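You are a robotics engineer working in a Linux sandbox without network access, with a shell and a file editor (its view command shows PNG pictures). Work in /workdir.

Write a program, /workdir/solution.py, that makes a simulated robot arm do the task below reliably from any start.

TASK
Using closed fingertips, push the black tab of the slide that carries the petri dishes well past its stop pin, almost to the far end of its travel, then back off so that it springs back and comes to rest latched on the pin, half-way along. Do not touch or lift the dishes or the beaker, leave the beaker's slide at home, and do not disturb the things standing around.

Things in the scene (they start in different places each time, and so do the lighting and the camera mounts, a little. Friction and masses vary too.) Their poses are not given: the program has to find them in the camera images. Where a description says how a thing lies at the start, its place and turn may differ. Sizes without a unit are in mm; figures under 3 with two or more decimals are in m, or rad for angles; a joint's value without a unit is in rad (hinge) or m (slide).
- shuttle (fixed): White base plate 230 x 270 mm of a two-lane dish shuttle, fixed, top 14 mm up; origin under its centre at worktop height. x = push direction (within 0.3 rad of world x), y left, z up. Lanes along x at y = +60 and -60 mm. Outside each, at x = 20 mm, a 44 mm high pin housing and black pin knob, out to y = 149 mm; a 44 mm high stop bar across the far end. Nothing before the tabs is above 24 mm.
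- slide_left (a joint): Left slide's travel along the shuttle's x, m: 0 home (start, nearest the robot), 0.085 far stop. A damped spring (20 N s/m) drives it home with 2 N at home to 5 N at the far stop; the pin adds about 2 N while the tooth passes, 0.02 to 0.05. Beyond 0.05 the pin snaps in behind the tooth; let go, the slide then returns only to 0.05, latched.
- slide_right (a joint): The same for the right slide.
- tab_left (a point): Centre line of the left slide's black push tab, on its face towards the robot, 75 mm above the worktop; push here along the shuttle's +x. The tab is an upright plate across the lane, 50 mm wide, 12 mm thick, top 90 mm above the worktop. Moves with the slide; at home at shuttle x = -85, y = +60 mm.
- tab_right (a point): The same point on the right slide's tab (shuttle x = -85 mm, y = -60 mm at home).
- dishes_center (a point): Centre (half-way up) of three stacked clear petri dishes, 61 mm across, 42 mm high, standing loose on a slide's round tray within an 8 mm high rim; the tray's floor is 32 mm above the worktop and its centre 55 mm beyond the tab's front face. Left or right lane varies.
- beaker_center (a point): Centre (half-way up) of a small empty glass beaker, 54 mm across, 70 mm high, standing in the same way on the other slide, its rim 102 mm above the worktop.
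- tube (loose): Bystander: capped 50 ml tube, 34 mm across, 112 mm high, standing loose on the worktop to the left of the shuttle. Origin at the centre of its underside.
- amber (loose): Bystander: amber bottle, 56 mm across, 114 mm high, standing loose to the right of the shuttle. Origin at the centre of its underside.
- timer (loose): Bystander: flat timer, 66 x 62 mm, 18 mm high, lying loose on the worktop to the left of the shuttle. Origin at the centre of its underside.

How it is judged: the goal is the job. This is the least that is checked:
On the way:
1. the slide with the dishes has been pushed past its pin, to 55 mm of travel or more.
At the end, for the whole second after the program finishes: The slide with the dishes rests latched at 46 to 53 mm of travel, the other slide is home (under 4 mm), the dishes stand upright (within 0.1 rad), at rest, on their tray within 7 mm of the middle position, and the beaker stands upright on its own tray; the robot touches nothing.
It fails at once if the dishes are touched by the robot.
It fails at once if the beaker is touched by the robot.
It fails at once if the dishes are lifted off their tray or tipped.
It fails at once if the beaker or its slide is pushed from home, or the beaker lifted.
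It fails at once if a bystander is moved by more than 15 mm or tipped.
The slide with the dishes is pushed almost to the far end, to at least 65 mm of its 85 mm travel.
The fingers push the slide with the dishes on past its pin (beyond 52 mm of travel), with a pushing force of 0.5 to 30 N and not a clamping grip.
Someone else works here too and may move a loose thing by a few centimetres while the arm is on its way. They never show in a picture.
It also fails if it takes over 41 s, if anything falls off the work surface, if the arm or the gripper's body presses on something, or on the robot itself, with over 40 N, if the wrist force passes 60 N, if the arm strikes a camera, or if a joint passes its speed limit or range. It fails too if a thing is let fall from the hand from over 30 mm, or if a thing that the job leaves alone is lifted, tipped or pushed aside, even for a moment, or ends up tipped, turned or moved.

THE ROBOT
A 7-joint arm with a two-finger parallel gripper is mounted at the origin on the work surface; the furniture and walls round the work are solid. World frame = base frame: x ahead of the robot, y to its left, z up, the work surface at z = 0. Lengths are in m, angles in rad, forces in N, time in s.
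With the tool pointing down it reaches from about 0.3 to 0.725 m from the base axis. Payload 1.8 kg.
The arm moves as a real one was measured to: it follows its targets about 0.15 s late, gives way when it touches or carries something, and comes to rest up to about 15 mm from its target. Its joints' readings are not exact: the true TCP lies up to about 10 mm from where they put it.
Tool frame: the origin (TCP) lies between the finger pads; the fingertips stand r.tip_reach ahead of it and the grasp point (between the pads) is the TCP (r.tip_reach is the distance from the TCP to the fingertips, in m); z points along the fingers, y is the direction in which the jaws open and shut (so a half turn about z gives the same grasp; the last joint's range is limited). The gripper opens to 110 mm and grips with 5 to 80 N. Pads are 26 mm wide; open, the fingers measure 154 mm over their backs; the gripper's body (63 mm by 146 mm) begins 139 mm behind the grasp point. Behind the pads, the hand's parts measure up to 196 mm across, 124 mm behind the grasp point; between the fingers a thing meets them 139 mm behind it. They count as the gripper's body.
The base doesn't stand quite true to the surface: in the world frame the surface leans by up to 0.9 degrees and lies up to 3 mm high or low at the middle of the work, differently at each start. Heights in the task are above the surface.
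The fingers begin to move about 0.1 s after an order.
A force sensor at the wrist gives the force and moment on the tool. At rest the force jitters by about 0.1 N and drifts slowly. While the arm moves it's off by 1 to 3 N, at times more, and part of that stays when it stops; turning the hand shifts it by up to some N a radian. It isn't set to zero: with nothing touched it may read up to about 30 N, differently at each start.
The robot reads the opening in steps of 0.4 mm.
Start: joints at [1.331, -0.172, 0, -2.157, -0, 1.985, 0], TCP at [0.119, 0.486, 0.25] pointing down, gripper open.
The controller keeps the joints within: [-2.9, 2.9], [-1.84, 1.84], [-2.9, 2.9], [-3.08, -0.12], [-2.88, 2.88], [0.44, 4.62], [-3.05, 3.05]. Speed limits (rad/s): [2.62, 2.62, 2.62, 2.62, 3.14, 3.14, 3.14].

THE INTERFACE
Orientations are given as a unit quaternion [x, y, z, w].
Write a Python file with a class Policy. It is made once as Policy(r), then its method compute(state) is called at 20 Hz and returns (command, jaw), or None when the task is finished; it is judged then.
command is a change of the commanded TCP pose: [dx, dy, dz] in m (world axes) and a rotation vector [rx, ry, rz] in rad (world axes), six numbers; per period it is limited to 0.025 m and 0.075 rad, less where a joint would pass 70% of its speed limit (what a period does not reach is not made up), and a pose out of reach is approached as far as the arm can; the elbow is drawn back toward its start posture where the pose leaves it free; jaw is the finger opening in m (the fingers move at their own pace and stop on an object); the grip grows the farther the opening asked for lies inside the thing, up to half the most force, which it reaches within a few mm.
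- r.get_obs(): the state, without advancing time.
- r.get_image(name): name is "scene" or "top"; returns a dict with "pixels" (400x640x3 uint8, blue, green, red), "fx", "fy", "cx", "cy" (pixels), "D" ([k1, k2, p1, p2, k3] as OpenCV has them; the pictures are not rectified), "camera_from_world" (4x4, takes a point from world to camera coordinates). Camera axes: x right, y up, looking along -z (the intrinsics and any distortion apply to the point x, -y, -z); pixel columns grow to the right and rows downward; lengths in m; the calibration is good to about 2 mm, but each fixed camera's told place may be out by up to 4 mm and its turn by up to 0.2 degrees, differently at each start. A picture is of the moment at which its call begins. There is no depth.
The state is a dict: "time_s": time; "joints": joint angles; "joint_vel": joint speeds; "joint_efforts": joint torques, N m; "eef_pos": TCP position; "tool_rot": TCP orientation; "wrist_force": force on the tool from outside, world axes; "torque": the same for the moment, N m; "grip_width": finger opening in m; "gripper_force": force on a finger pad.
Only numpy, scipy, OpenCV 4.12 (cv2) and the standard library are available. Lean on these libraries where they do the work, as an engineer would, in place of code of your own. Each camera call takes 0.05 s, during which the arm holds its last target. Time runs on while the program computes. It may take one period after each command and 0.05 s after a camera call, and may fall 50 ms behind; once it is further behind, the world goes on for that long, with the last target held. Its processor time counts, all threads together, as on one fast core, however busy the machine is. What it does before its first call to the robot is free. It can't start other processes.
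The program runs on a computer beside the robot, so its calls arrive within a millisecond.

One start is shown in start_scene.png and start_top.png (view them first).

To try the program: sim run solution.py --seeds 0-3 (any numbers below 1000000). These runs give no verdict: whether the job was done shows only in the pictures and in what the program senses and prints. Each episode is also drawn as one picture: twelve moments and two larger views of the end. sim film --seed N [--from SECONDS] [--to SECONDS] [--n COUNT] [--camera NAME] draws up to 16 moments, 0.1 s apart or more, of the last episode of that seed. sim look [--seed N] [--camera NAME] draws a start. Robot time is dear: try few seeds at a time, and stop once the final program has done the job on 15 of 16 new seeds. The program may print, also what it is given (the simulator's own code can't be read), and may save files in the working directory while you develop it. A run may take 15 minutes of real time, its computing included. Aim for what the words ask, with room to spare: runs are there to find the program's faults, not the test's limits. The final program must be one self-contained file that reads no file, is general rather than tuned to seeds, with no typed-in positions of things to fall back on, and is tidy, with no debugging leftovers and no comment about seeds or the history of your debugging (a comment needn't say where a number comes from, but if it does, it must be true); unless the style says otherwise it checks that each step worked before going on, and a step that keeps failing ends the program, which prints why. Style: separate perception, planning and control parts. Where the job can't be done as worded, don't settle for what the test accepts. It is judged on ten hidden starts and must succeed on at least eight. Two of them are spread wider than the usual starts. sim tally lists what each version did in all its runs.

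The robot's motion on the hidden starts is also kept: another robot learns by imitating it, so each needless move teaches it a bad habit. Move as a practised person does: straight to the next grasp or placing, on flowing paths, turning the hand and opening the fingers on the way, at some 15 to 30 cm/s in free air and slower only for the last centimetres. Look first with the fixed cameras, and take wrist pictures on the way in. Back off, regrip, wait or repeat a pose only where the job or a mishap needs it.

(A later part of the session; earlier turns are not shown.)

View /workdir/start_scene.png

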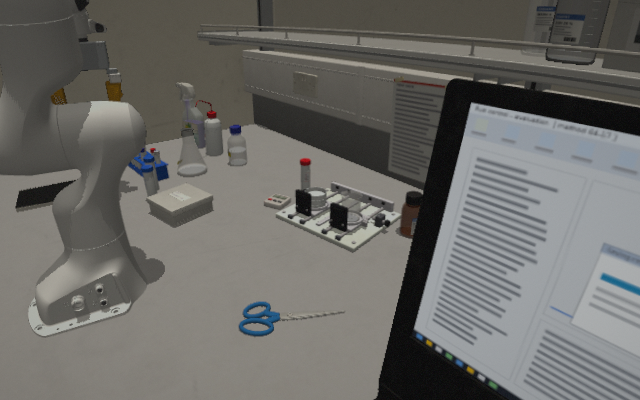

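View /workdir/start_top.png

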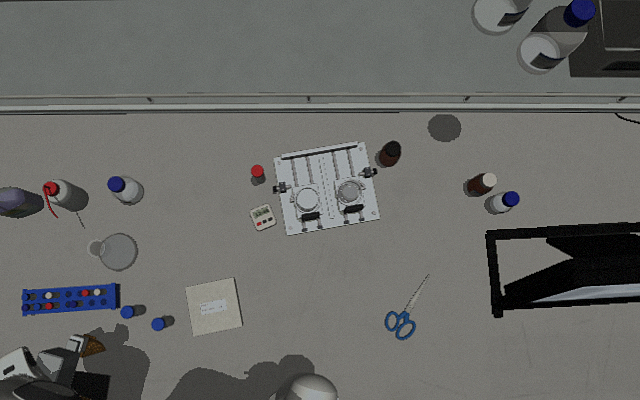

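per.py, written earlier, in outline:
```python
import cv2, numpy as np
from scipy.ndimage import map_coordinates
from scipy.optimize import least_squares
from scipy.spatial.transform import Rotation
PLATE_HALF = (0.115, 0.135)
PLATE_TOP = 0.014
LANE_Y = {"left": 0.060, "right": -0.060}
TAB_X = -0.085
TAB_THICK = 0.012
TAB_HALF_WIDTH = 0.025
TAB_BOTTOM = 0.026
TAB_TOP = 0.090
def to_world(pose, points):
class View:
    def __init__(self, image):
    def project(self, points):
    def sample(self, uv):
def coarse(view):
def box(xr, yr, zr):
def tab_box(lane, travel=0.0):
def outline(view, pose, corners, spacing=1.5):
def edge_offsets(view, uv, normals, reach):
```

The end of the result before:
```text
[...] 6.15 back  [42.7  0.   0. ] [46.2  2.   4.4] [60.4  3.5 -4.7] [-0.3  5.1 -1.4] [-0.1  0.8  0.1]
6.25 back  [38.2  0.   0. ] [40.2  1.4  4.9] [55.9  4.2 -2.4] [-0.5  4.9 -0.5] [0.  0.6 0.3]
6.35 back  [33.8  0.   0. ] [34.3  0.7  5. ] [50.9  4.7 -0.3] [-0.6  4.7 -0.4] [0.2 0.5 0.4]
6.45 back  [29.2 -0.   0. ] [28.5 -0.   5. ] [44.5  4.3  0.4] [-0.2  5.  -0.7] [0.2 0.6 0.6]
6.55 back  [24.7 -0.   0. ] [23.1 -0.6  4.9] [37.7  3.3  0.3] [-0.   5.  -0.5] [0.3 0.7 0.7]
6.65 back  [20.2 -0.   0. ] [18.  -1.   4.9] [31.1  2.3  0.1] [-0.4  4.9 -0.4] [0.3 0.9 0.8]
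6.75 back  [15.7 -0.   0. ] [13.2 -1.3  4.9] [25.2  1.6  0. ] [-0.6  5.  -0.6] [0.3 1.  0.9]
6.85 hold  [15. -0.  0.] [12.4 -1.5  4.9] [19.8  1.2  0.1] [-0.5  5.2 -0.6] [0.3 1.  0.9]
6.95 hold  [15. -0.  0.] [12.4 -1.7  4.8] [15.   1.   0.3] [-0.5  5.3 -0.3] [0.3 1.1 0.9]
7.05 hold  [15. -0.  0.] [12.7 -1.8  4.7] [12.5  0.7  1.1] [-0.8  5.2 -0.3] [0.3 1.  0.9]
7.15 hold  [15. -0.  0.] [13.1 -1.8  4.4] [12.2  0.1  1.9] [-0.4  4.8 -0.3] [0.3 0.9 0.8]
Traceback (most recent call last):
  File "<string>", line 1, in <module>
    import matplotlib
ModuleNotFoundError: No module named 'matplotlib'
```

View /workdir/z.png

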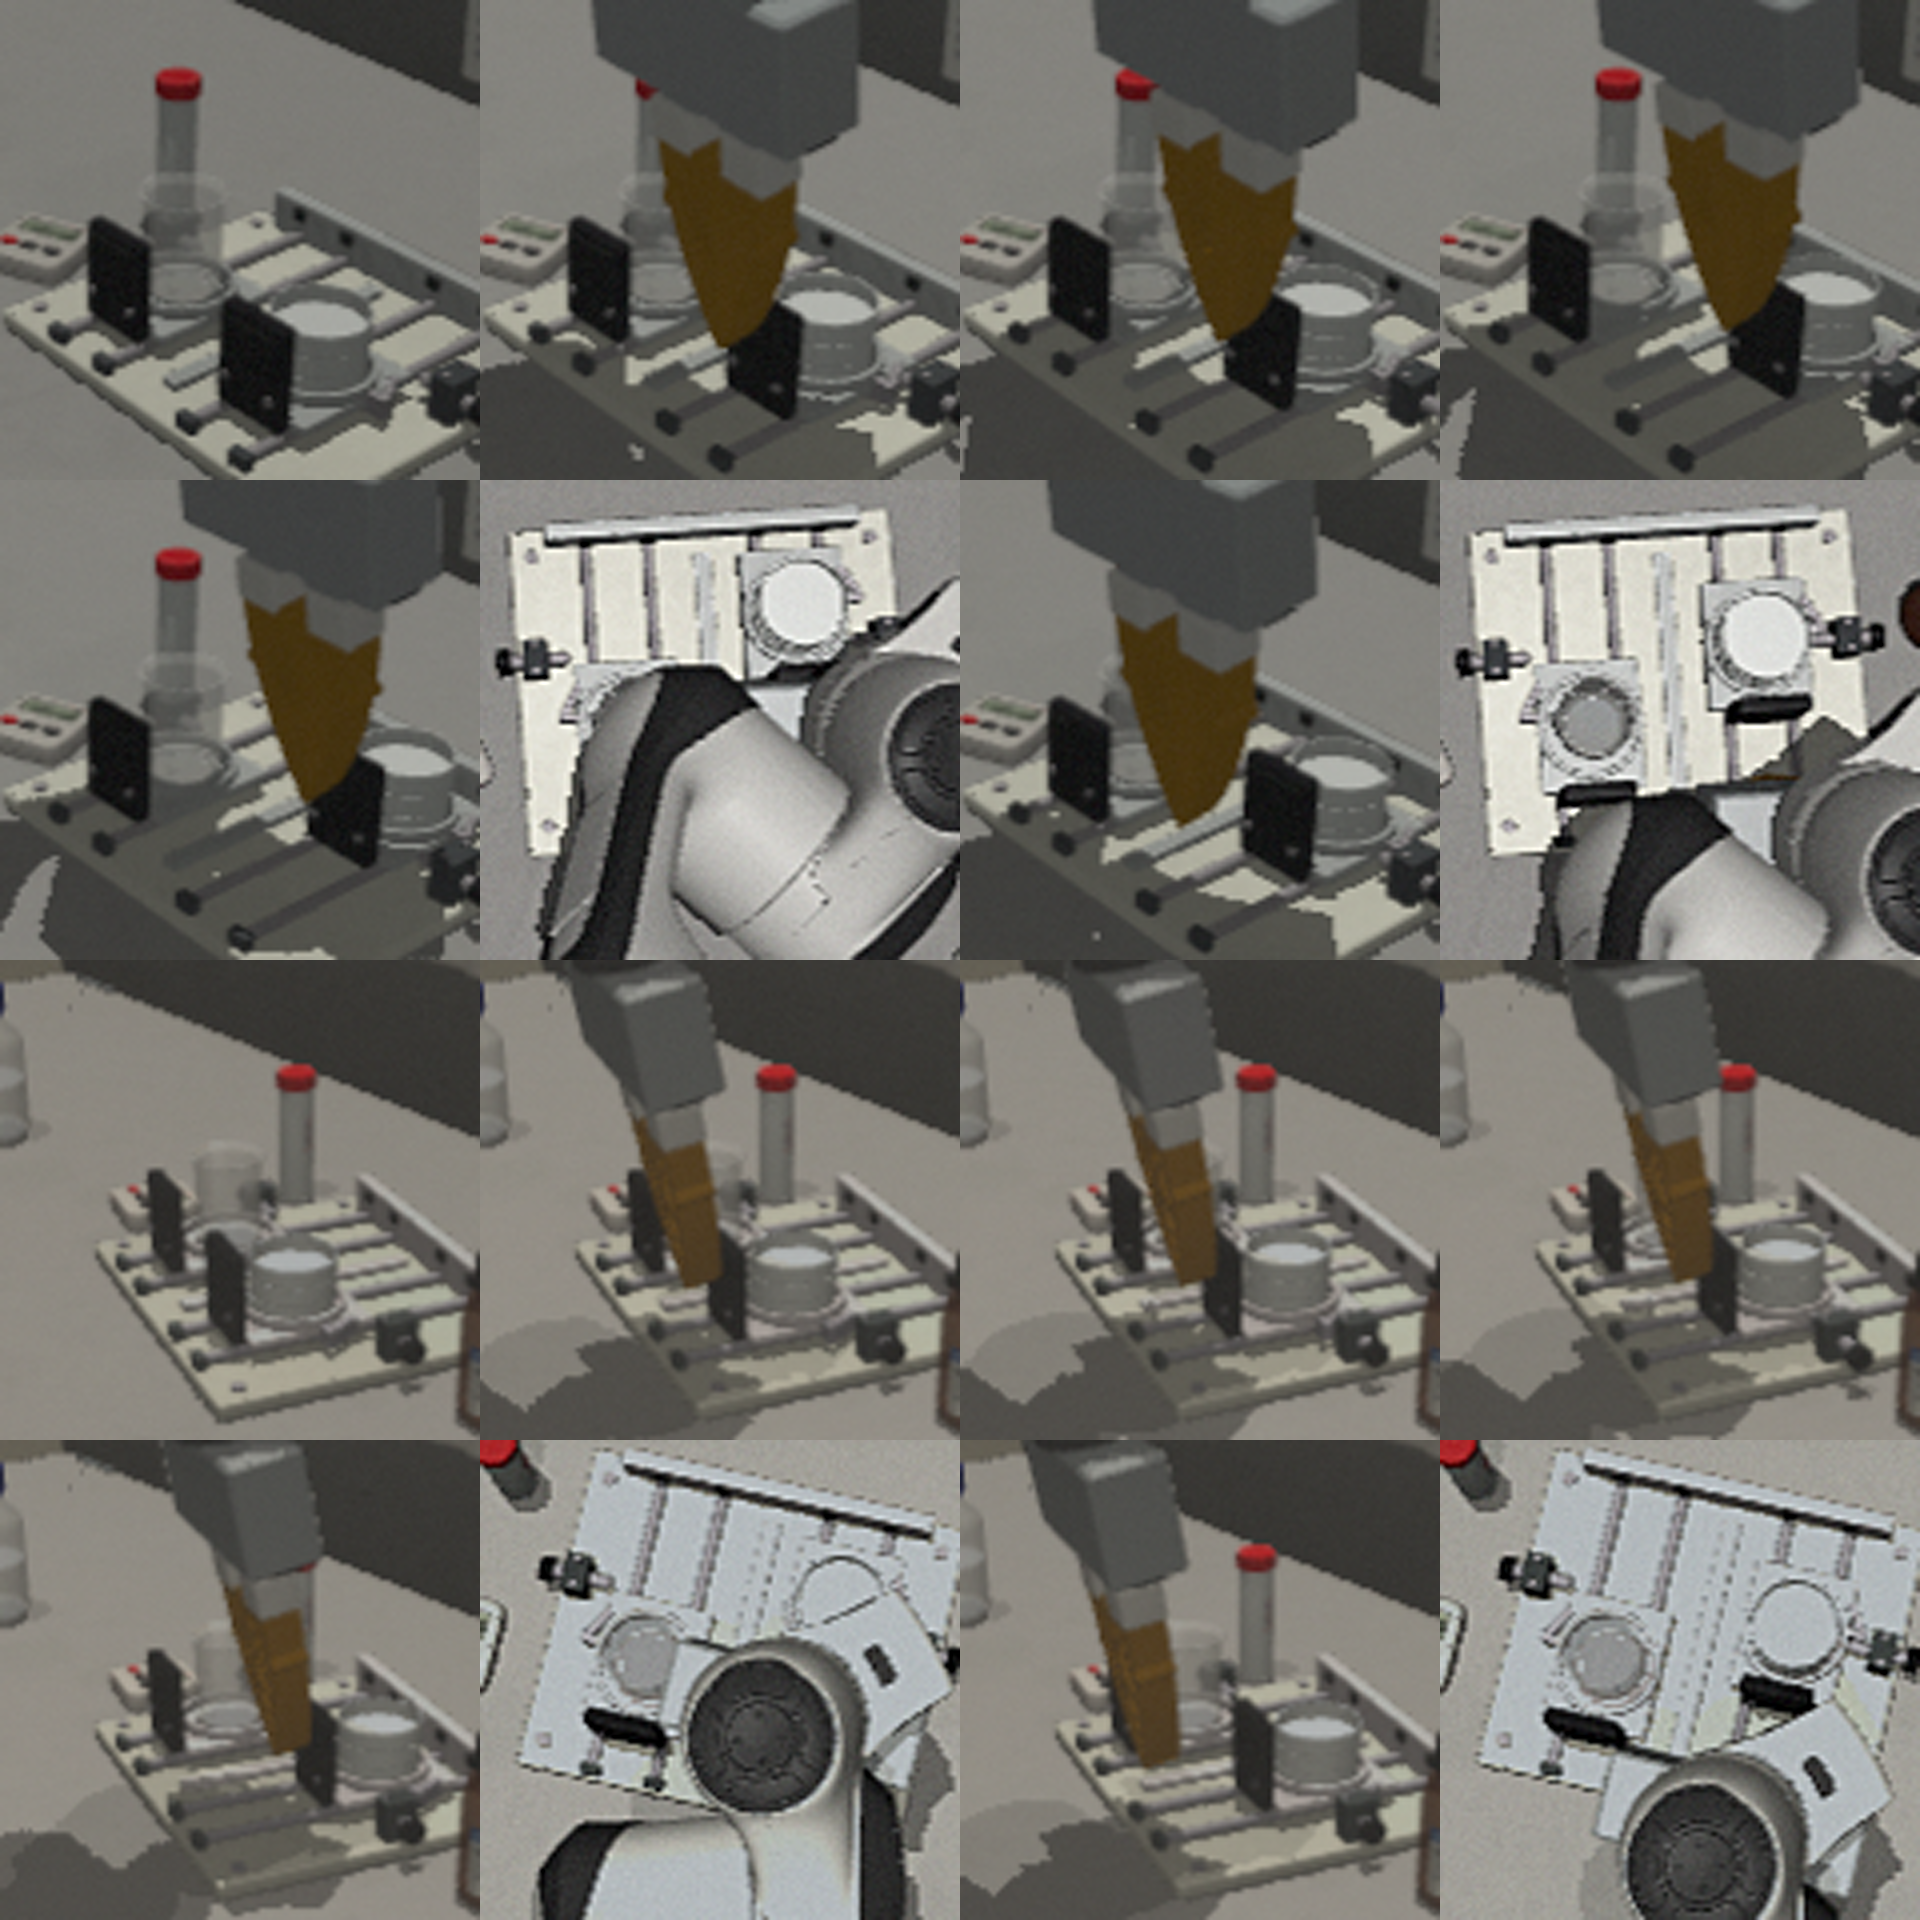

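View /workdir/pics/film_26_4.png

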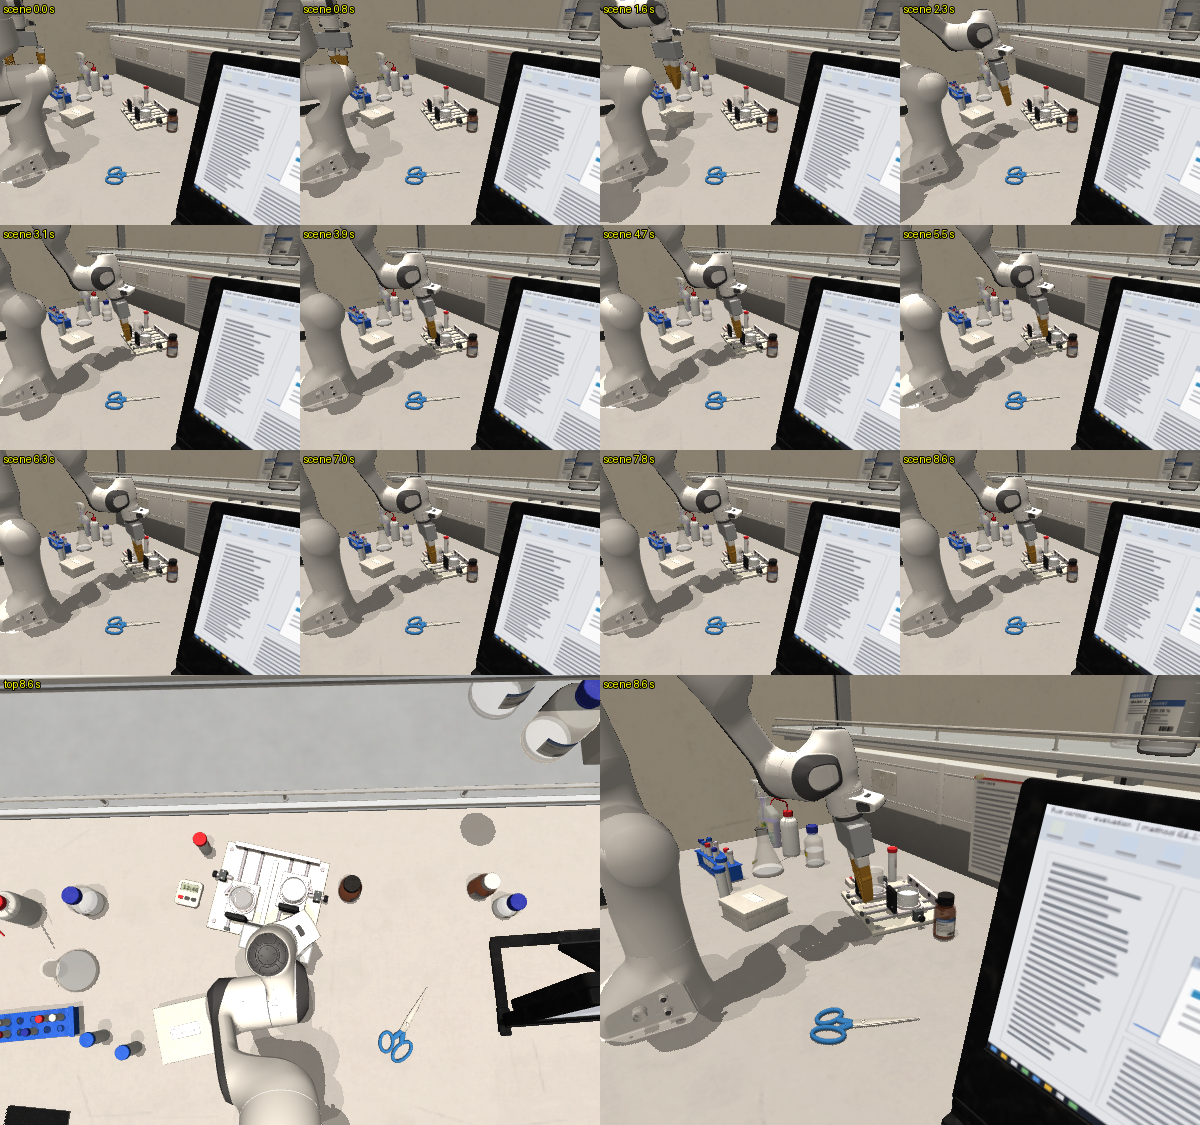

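```bash
cd /workdir; cat > t3.py <<'E'
from per import *
import pickle,glob
D=[pickle.load(open(f,'rb')) for f in sorted(glob.glob('data/*.pkl'))]
X,Y=np.meshgrid(np.arange(.9,.1,-.002),np.arange(.75,-.35,-.002),indexing='ij')
t=[]
for k in (8,10,18):
    v=View(D[k]['top']);im=cv2.cvtColor(v.sample(v.project(np.dstack([X,Y,X*0+.05]))).astype(np.uint8),cv2.COLOR_GRAY2BGR)
    im[::50]=(0,255,0);im[:,25::50]=(0,255,0);t.append(im)
s=View(D[8]['scene']);im=cv2.resize(D[8]['scene']['pixels'][:260,:412],None,fx=4,fy=4,interpolation=cv2.INTER_CUBIC)
v=View(D[8]['top'])
def ray(v,u,w,z):
    n=cv2.undistortPoints(np.array([[[u,w]]],float),v.K,v.D)[0,0];d=cv2.Rodrigues(v.rvec)[0].T@np.r_[n,1];return v.eye+d*(z-v.eye[2])/d[2]
col=v.grey[80:140,330].round();print(col)
row=80+int(np.argmin(col[20:]))+20
for z in (.3,.35,.4,.45,.5):
    a,b=ray(v,200,row,z),ray(v,330,row,z);print(z,a,b)
    cv2.line(im,*[tuple((s.project(np.array([x]))[0]*4).astype(int)) for x in(a,b)],(0,0,255),1)
cv2.imwrite('z.png',np.vstack([np.hstack(t)[:,:1648],im]))
for f in sorted(glob.glob('logs/*.pkl')):
    J=np.array([e['joints'] for e in pickle.load(open(f,'rb'))['log']]);print(J.min(0).round(2),J.max(0).round(2))
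    print([round(e['grip_width'],4) for e in pickle.load(open(f,'rb'))['log'][:50:3]])
E
python t3.py
```

View /workdir/z.png

```text
[128. 123. 128. 127. 122. 127. 129. 125. 128. 122. 123. 124. 139. 144.
 119.  96. 121. 122. 121. 122. 122. 131. 101. 163. 169. 169. 174. 134.
  67.  67. 116.  51. 152. 157. 155. 157. 152. 152. 152. 153. 152. 152.
 152. 156. 156. 152. 154. 156. 156. 150. 151. 155. 148. 152. 153. 151.
 151. 154. 153. 161.]
0.3 [0.71277677 0.21264778 0.3       ] [ 0.70527595 -0.0856563   0.3       ]
0.35 [0.69494894 0.20197587 0.35      ] [ 0.68779311 -0.08260823  0.35      ]
0.4 [0.67712112 0.19130396 0.4       ] [ 0.67031028 -0.07956015  0.4       ]
0.45 [0.6592933  0.18063205 0.45      ] [ 0.65282744 -0.07651208  0.45      ]
0.5 [0.64146548 0.16996014 0.5       ] [ 0.63534461 -0.07346401  0.5       ]
[-0.03 -1.29 -1.26 -2.97 -0.78  1.82 -0.76] [ 1.33  0.07  0.   -2.16  0.29  2.63  0.07]
[0.1106, 0.1013, 0.0445, 0.003, 0.0004, 0.0004, 0.0004, 0.0004, 0.0004, 0.0004, 0.0004, 0.0004, 0.0004, 0.0004, 0.0004, 0.0004, 0.0004]
[ 0.11 -0.75 -0.34 -2.89 -0.36  1.99 -0.  ] [ 1.33  0.02  0.   -2.16  0.    2.7   0.61]
[0.1106, 0.1013, 0.0445, 0.003, 0.0004, 0.0004, 0.0004, 0.0004, 0.0004, 0.0004, 0.0004, 0.0004, 0.0004, 0.0004, 0.0004, 0.0004, 0.0004]
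```

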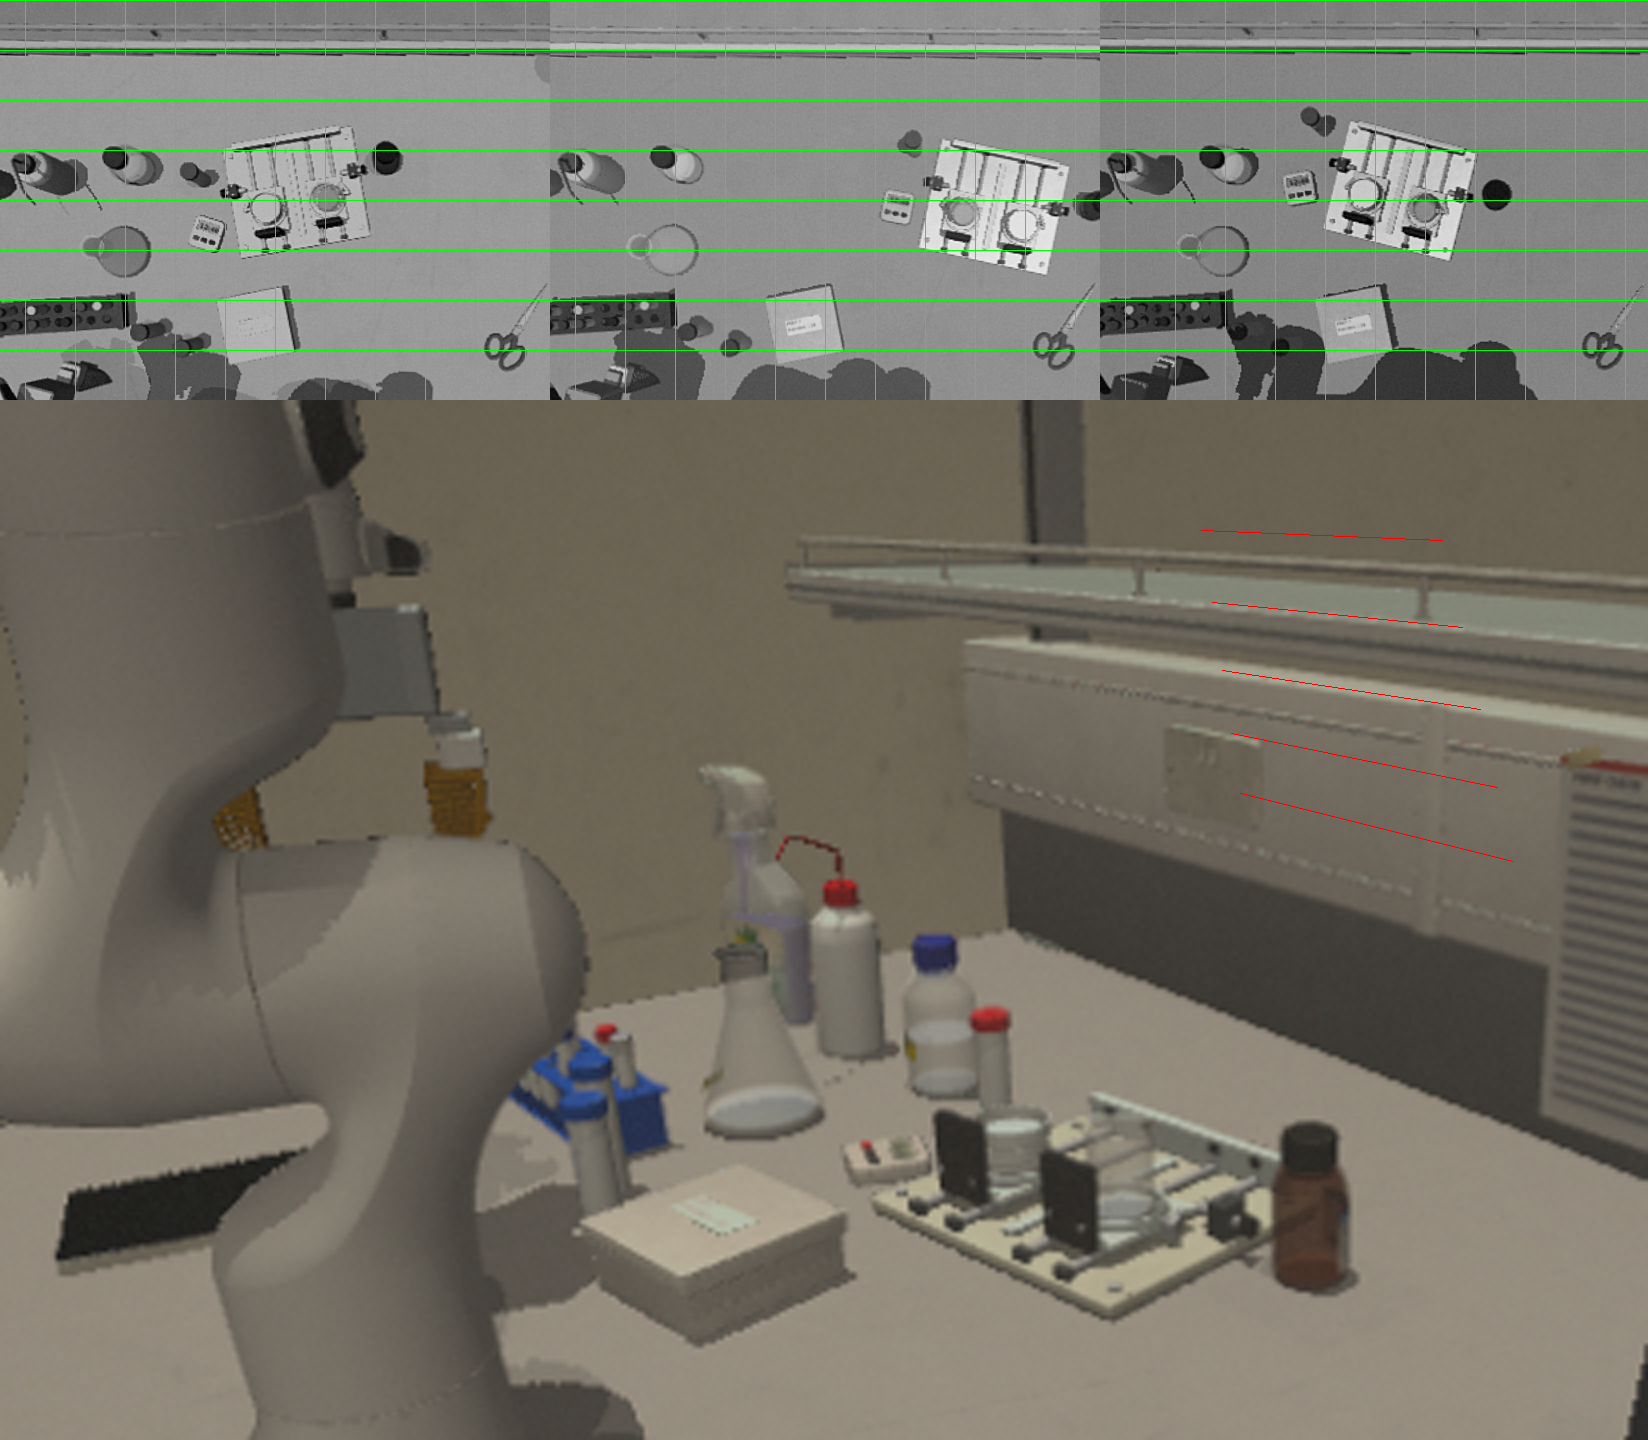

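```bash
cd /workdir; cat > kin.py <<'E'
import numpy as np,pickle,glob
from scipy.spatial.transform import Rotation
A=[0,0,0,.0825,-.0825,0,.088];Dd=[.333,0,.316,0,.384,0,0];AL=np.array([0,-1,1,1,-1,1,1])*np.pi/2
def fk(q):
    T=np.eye(4);o=[]
    for a,d,al,t in zip(A,Dd,AL,q):
        c,s,ca,sa=np.cos(t),np.sin(t),np.cos(al),np.sin(al)
        T=T@np.array([[c,-s,0,a],[s*ca,c*ca,-sa,-d*sa],[s*sa,c*sa,ca,d*ca],[0,0,0,1]]);o.append(T)
    return o
if __name__=='__main__':
  for f in sorted(glob.glob('logs/*.pkl'))[-2:]:
    for e in pickle.load(open(f,'rb'))['log'][::8]:
        T=fk(e['joints'])[-1];print(e['tag'],e['eef_pos'].round(3),e['joints'].round(2),(T[:3,:3].T@(e['eef_pos']-T[:3,3])).round(4),Rotation.from_matrix(T[:3,:3].T@Rotation.from_quat(e['tool_rot']).as_matrix()).as_rotvec().round(2))
E
python kin.py
```

```text
fly [0.119 0.486 0.248] [ 1.33 -0.17 -0.   -2.16 -0.    1.99 -0.  ] [-0.     -0.      0.3293] [ 0.  0. -0.]
fly [0.124 0.475 0.245] [ 1.32 -0.19 -0.01 -2.18 -0.    1.99 -0.  ] [-0.     -0.      0.3293] [ 0.  0. -0.]
fly [0.158 0.38  0.246] [ 1.24 -0.44 -0.06 -2.42 -0.03  1.98  0.  ] [-0.     -0.      0.3293] [ 0.  0. -0.]
fly [0.188 0.269 0.24 ] [ 1.1  -0.76 -0.1  -2.67 -0.09  1.94  0.06] [-0.     -0.      0.3293] [ 0.  0. -0.]
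fly [0.219 0.159 0.231] [ 0.86 -1.06 -0.18 -2.85 -0.19  1.85  0.07] [-0.     -0.      0.3293] [ 0.  0. -0.]
fly [0.25  0.051 0.216] [ 0.58 -1.26 -0.33 -2.95 -0.35  1.82  0.07] [ 0.     -0.      0.3293] [ 0.  0. -0.]
fly [ 0.272 -0.056  0.195] [ 0.33 -1.28 -0.57 -2.97 -0.56  1.87  0.01] [ 0.     -0.      0.3293] [ 0.  0. -0.]
fly [ 0.306 -0.148  0.162] [ 0.23 -1.1  -0.85 -2.9  -0.75  2.09 -0.05] [ 0.     -0.      0.3293] [ 0.  0. -0.]
near [ 0.34  -0.223  0.114] [ 0.32 -0.77 -1.12 -2.77 -0.78  2.39 -0.17] [ 0.     -0.      0.3293] [ 0.  0. -0.]
push [ 0.381 -0.242  0.084] [ 0.52 -0.49 -1.26 -2.67 -0.6   2.57 -0.26] [ 0.     -0.      0.3293] [ 0.  0. -0.]
push [ 0.398 -0.245  0.085] [ 0.57 -0.39 -1.26 -2.64 -0.46  2.61 -0.34] [ 0.     -0.      0.3293] [ 0.  0. -0.]
push [ 0.415 -0.239  0.087] [ 0.6  -0.31 -1.23 -2.61 -0.31  2.63 -0.42] [ 0.     -0.      0.3293] [ 0.  0. -0.]
push [ 0.429 -0.239  0.087] [ 0.63 -0.21 -1.22 -2.56 -0.12  2.63 -0.53] [ 0.     -0.      0.3293] [0. 0. 0.]
push [ 0.453 -0.238  0.086] [ 0.63 -0.05 -1.16 -2.5   0.15  2.63 -0.7 ] [-0.     -0.      0.3293] [0. 0. 0.]
hold [ 0.479 -0.237  0.087] [ 0.51  0.05 -1.   -2.45  0.28  2.63 -0.76] [-0.     -0.      0.3293] [0. 0. 0.]
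back [ 0.485 -0.237  0.086] [ 0.35  0.07 -0.84 -2.42  0.29  2.62 -0.76] [ 0.     -0.      0.3293] [0. 0. 0.]
back [ 0.475 -0.243  0.083] [ 0.26  0.05 -0.76 -2.44  0.25  2.62 -0.76] [ 0.     -0.      0.3293] [0. 0. 0.]
back [ 0.456 -0.24   0.089] [ 0.14 -0.03 -0.67 -2.49  0.17  2.62 -0.73] [ 0.     -0.      0.3293] [0. 0. 0.]
hold [ 0.432 -0.237  0.089] [ 0.04 -0.09 -0.59 -2.56  0.13  2.62 -0.72] [ 0.     -0.      0.3293] [0. 0. 0.]
fly [0.119 0.486 0.248] [ 1.33 -0.17  0.   -2.16 -0.    1.99 -0.  ] [-0.     -0.      0.3293] [ 0. -0. -0.]
fly [0.128 0.476 0.246] [ 1.32 -0.18 -0.01 -2.18 -0.    1.99  0.  ] [-0.     -0.      0.3293] [ 0.  0. -0.]
fly [0.183 0.385 0.244] [ 1.21 -0.38 -0.06 -2.38 -0.05  1.99  0.1 ] [-0.     -0.      0.3293] [ 0. -0. -0.]
fly [0.235 0.283 0.231] [ 1.03 -0.6  -0.1  -2.59 -0.12  2.    0.29] [-0.     -0.      0.3293] [ 0. -0. -0.]
fly [0.288 0.188 0.207] [ 0.78 -0.73 -0.13 -2.75 -0.19  2.08  0.47] [-0.     -0.      0.3293] [ 0. -0. -0.]
fly [0.339 0.098 0.173] [ 0.53 -0.74 -0.2  -2.86 -0.28  2.25  0.58] [-0.     -0.      0.3293] [ 0. -0. -0.]
near [0.385 0.034 0.12 ] [ 0.37 -0.53 -0.29 -2.89 -0.36  2.53  0.61] [-0.     -0.      0.3293] [ 0. -0. -0.]
push [0.429 0.012 0.085] [ 0.35 -0.28 -0.34 -2.79 -0.36  2.69  0.59] [-0.     -0.      0.3293] [ 0. -0. -0.]
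push [0.451 0.006 0.086] [ 0.34 -0.22 -0.33 -2.73 -0.31  2.7   0.54] [-0.     -0.      0.3293] [ 0. -0. -0.]
push [0.466 0.004 0.088] [ 0.31 -0.18 -0.3  -2.69 -0.26  2.7   0.5 ] [-0.     -0.      0.3293] [ 0. -0.  0.]
push [0.48  0.    0.087] [ 0.28 -0.13 -0.27 -2.64 -0.22  2.7   0.46] [-0.     -0.      0.3293] [ 0. -0.  0.]
push [ 0.498 -0.005  0.086] [ 0.24 -0.08 -0.24 -2.59 -0.17  2.7   0.42] [-0.     -0.      0.3293] [ 0. -0.  0.]
hold [ 0.52  -0.011  0.087] [ 0.21 -0.02 -0.21 -2.51 -0.13  2.68  0.37] [-0.     -0.      0.3293] [ 0. -0.  0.]
back [ 0.538 -0.015  0.086] [ 0.17  0.02 -0.19 -2.46 -0.12  2.68  0.36] [-0.     -0.      0.3293] [ 0. -0.  0.]
back [ 0.533 -0.011  0.084] [ 0.16  0.02 -0.16 -2.48 -0.12  2.68  0.36] [-0.     -0.      0.3293] [ 0. -0.  0.]
back [ 0.512 -0.003  0.088] [ 0.14 -0.04 -0.14 -2.54 -0.12  2.68  0.36] [-0.     -0.      0.3293] [ 0. -0.  0.]
back [0.487 0.    0.088] [ 0.13 -0.11 -0.11 -2.61 -0.13  2.68  0.36] [-0.     -0.      0.3293] [ 0. -0.  0.]
hold [0.474 0.002 0.09 ] [ 0.11 -0.15 -0.09 -2.65 -0.13  2.68  0.37] [-0.     -0.      0.3293] [ 0. -0.  0.]
```

```bash
cd /workdir; mkdir -p looks; time (for s in $(seq 1000 1159); do sim look --seed $s --camera top >/dev/null && mv pics/look_$s.png looks/top_$s.png; done); cat > t4.py <<'E'
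from per import *
import pickle,glob
d=pickle.load(open(sorted(glob.glob('data/*.pkl'))[1],'rb'))['top']
out=[]
for f in sorted(glob.glob('looks/top*')):
    v=View(dict(d,pixels=cv2.imread(f)));b=coarse(v);p,q=refine(v,np.array(b[1:]));br=[]
    for l in LANE_Y:
        X,Y=np.meshgrid(*[np.arange(-.02,.0201,.002)]*2);m=X**2+Y**2<.02**2
        br.append(np.percentile(v.sample(v.project(to_world(p,np.c_[X[m]-.03,Y[m]+LANE_Y[l],X[m]*0+.064]))),75))
    X,Y=np.meshgrid(np.arange(.16,-.16,-.001),np.arange(.16,-.16,-.001),indexing='ij')
    im=v.sample(v.project(to_world(p,np.dstack([X,Y,X*0+.064]).reshape(-1,3)))).reshape(X.shape).astype(np.uint8)
    r=np.log(br[0]/br[1]);cv2.putText(im,f'{f[-8:-4]} {r:.2f} {b[0]:.2f} {q:.2f}',(5,15),0,.5,255)
    out.append((abs(r),b[0],q,im,p))
A=np.array([o[:3] for o in out]);print(np.sort(A,0)[:12].round(2));P=np.array([o[4] for o in out]);print(P.min(0),P.max(0))
t=[out[i][3] for i in list(np.argsort(A[:,0])[:12])+list(np.argsort(A[:,1])[:6])+list(np.argsort(A[:,2])[:6])]
cv2.imwrite('z.png',np.vstack([np.hstack(t[i:i+6]) for i in range(0,24,6)]))
E
python t4.py
```

View /workdir/z.png

```text
[]
mv: cannot stat 'pics/look_1000.png': No such file or directory
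mv: cannot stat 'pics/look_1001.png': No such file or directory
mv: cannot stat 'pics/look_1002.png': No such file or directory
mv: cannot stat 'pics/look_1003.png': No such file or directory
mv: cannot stat 'pics/look_1004.png': No such file or directory
mv: cannot stat 'pics/look_1005.png': No such file or directory
mv: cannot stat 'pics/look_1006.png': No such file or directory
mv: cannot stat 'pics/look_1007.png': No such file or directory
mv: cannot stat 'pics/look_1008.png': No such file or directory
mv: cannot stat 'pics/look_1009.png': No such file or directory
mv: cannot stat 'pics/look_1010.png': No such file or directory
mv: cannot stat 'pics/look_1011.png': No such file or directory
mv: cannot stat 'pics/look_1012.png': No such file or directory
mv: cannot stat 'pics/look_1013.png': No such file or directory
mv: cannot stat 'pics/look_1014.png': No such file or directory
mv: cannot stat 'pics/look_1015.png': No such file or directory
mv: cannot stat 'pics/look_1016.png': No such file or directory
mv: cannot stat 'pics/look_1017.png': No such file or directory
mv: cannot stat 'pics/look_1018.png': No such file or directory
mv: cannot stat 'pics/look_1019.png': No such file or directory
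mv: cannot stat 'pics/look_1020.png': No such file or directory
mv: cannot stat 'pics/look_1021.png': No such file or directory
mv: cannot stat 'pics/look_1022.png': No such file or directory
mv: cannot stat 'pics/look_1023.png': No such file or directory
mv: cannot stat 'pics/look_1024.png': No such file or directory
mv: cannot stat 'pics/look_1025.png': No such file or directory
mv: cannot stat 'pics/look_1026.png': No such file or directory
mv: cannot stat 'pics/look_1027.png': No such file or directory
mv: cannot stat 'pics/look_1028.png': No such file or directory
mv: cannot stat 'pics/look_1029.png': No such file or directory
mv: cannot stat 'pics/look_1030.png': No such file or directory
mv: cannot stat 'pics/look_1031.png': No such file or directory
mv: cannot stat 'pics/look_1032.png': No such file or directory
mv: cannot stat 'pics/look_1033.png': No such file or directory
mv: cannot stat 'pics/look_1034.png': No such file or directory
mv: cannot stat 'pics/look_1035.png': No such file or directory
mv: cannot stat 'pics/look_1036.png': No such file or directory
mv: cannot stat 'pics/look_1037.png': No such file or directory
mv: cannot stat 'pics/look_1038.png': No such file or directory
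mv: cannot stat 'pics/look_1039.png': No such file or directory
mv: cannot stat 'pics/look_1040.png': No such file or directory
mv: cannot stat 'pics/look_1041.png': No such file or directory
mv: cannot stat 'pics/look_1042.png': No such file or directory
mv: cannot stat 'pics/look_1043.png': No such file or directory
mv: cannot stat 'pics/look_1044.png': No such file or directory
mv: cannot stat 'pics/look_1045.png': No such file or directory
mv: cannot stat 'pics/look_1046.png': No such file or directory
mv: cannot stat 'pics/look_1047.png': No such file or directory
mv: cannot stat 'pics/look_1048.png': No such file or directory
mv: cannot stat 'pics/look_1049.png': No such file or directory
mv: cannot stat 'pics/look_1050.png': No such file or directory
mv: cannot stat 'pics/look_1051.png': No such file or directory
mv: cannot stat 'pics/look_1052.png': No such file or directory
mv: cannot stat 'pics/look_1053.png': No such file or directory
mv: cannot stat 'pics/look_1054.png': No such file or directory
mv: cannot stat 'pics/look_1055.png': No such file or directory
mv: cannot stat 'pics/look_1056.png': No such file or directory
mv: cannot stat 'pics/look_1057.png': No such file or directory
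mv: cannot stat 'pics/look_1058.png': No such file or directory
mv: cannot stat 'pics/look_1059.png': No such file or directory
mv: cannot stat 'pics/look_1060.png': No such file or directory
mv: cannot stat 'pics/look_1061.png': No such file or directory
mv: cannot stat 'pics/look_1062.png': No such file or directory
mv: cannot stat 'pics/look_1063.png': No such file or directory
mv: cannot stat 'pics/look_1064.png': No such file or directory
mv: cannot stat 'pics/look_1065.png': No such file or directory
mv: cannot stat 'pics/look_1066.png': No such file or directory
mv: cannot stat 'pics/look_1067.png': No such file or directory
mv: cannot stat 'pics/look_1068.png': No such file or directory
mv: cannot stat 'pics/look_1069.png': No such file or directory
mv: cannot stat 'pics/look_1070.png': No such file or directory
mv: cannot stat 'pics/look_1071.png': No such file or directory
mv: cannot stat 'pics/look_1072.png': No such file or directory
mv: cannot stat 'pics/look_1073.png': No such file or directory
mv: cannot stat 'pics/look_1074.png': No such file or directory
mv: cannot stat 'pics/look_1075.png': No such file or directory
mv: cannot stat 'pics/look_1076.png': No such file or directory
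mv: cannot stat 'pics/look_1077.png': No such file or directory
mv: cannot stat 'pics/look_1078.png': No such file or directory
mv: cannot stat 'pics/look_1079.png': No such file or directory
mv: cannot stat 'pics/look_1080.png': No such file or directory
mv: cannot stat 'pics/look_1081.png': No such file or directory
mv: cannot stat 'pics/look_1082.png': No such file or directory
mv: cannot stat 'pics/look_1083.png': No such file or directory
mv: cannot stat 'pics/look_1084.png': No such file or directory
mv: cannot stat 'pics/look_1085.png': No such file or directory
mv: cannot stat 'pics/look_1086.png': No such file or directory
mv: cannot stat 'pics/look_1087.png': No such file or directory
mv: cannot stat 'pics/look_1088.png': No such file or directory
mv: cannot stat 'pics/look_1089.png': No such file or directory
mv: cannot stat 'pics/look_1090.png': No such file or directory
mv: cannot stat 'pics/look_1091.png': No such file or directory
mv: cannot stat 'pics/look_1092.png': No such file or directory
mv: cannot stat 'pics/look_1093.png': No such file or directory
mv: cannot stat 'pics/look_1094.png': No such file or directory
mv: cannot stat 'pics/look_1095.png': No such file or directory
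mv: cannot stat 'pics/look_1096.png': No such file or directory
mv: cannot stat 'pics/look_1097.png': No such file or directory
mv: cannot stat 'pics/look_1098.png': No such file or directory
mv: cannot stat 'pics/look_1099.png': No such file or directory
mv: cannot stat 'pics/look_1100.png': No such file or directory
mv: cannot stat 'pics/look_1101.png': No such file or directory
mv: cannot stat 'pics/look_1102.png': No such file or directory
mv: cannot stat 'pics/look_1103.png': No such file or directory
mv: cannot stat 'pics/look_1104.png': No such file or directory
mv: cannot stat 'pics/look_1105.png': No such file or directory
mv: cannot stat 'pics/look_1106.png': No such file or directory
mv: cannot stat 'pics/look_1107.png': No such file or directory
mv: cannot stat 'pics/look_1108.png': No such file or directory
mv: cannot stat 'pics/look_1109.png': No such file or directory
mv: cannot stat 'pics/look_1110.png': No such file or directory
mv: cannot stat 'pics/look_1111.png': No such file or directory
mv: cannot stat 'pics/look_1112.png': No such file or directory
mv: cannot stat 'pics/look_1113.png': No such file or directory
mv: cannot stat 'pics/look_1114.png': No such file or directory
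mv: cannot stat 'pics/look_1115.png': No such file or directory
mv: cannot stat 'pics/look_1116.png': No such file or directory
mv: cannot stat 'pics/look_1117.png': No such file or directory
mv: cannot stat 'pics/look_1118.png': No such file or directory
mv: cannot stat 'pics/look_1119.png': No such file or directory
mv: cannot stat 'pics/look_1120.png': No such file or directory
mv: cannot stat 'pics/look_1121.png': No such file or directory
mv: cannot stat 'pics/look_1122.png': No such file or directory
mv: cannot stat 'pics/look_1123.png': No such file or directory
mv: cannot stat 'pics/look_1124.png': No such file or directory
mv: cannot stat 'pics/look_1125.png': No such file or directory
mv: cannot stat 'pics/look_1126.png': No such file or directory
mv: cannot stat 'pics/look_1127.png': No such file or directory
mv: cannot stat 'pics/look_1128.png': No such file or directory
mv: cannot stat 'pics/look_1129.png': No such file or directory
mv: cannot stat 'pics/look_1130.png': No such file or directory
mv: cannot stat 'pics/look_1131.png': No such file or directory
mv: cannot stat 'pics/look_1132.png': No such file or directory
mv: cannot stat 'pics/look_1133.png': No such file or directory
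mv: cannot stat 'pics/look_1134.png': No such file or directory
mv: cannot stat 'pics/look_1135.png': No such file or directory
mv: cannot stat 'pics/look_1136.png': No such file or directory
mv: cannot stat 'pics/look_1137.png': No such file or directory
mv: cannot stat 'pics/look_1138.png': No such file or directory
mv: cannot stat 'pics/look_1139.png': No such file or directory
mv: cannot stat 'pics/look_1140.png': No such file or directory
mv: cannot stat 'pics/look_1141.png': No such file or directory
mv: cannot stat 'pics/look_1142.png': No such file or directory
mv: cannot stat 'pics/look_1143.png': No such file or directory
mv: cannot stat 'pics/look_1144.png': No such file or directory
mv: cannot stat 'pics/look_1145.png': No such file or directory
mv: cannot stat 'pics/look_1146.png': No such file or directory
mv: cannot stat 'pics/look_1147.png': No such file or directory
mv: cannot stat 'pics/look_1148.png': No such file or directory
mv: cannot stat 'pics/look_1149.png': No such file or directory
mv: cannot stat 'pics/look_1150.png': No such file or directory
mv: cannot stat 'pics/look_1151.png': No such file or directory
mv: cannot stat 'pics/look_1152.png': No such file or directory
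mv: cannot stat 'pics/look_1153.png': No such file or directory
mv: cannot stat 'pics/look_1154.png': No such file or directory
mv: cannot stat 'pics/look_1155.png': No such file or directory
mv: cannot stat 'pics/look_1156.png': No such file or directory
mv: cannot stat 'pics/look_1157.png': No such file or directory
mv: cannot stat 'pics/look_1158.png': No such file or directory
mv: cannot stat 'pics/look_1159.png': No such file or directory

real	9m50.839s
user	0m5.588s
sys	0m1.448s
Traceback (most recent call last):
  File "/workdir/t4.py", line 14, in <module>
    A=np.array([o[:3] for o in out]);print(np.sort(A,0)[:12].round(2));P=np.array([o[4] for o in out]);print(P.min(0),P.max(0))
                                                                                                             ~~~~~^^^
ValueError: zero-size array to reduction operation minimum which has no identity
```

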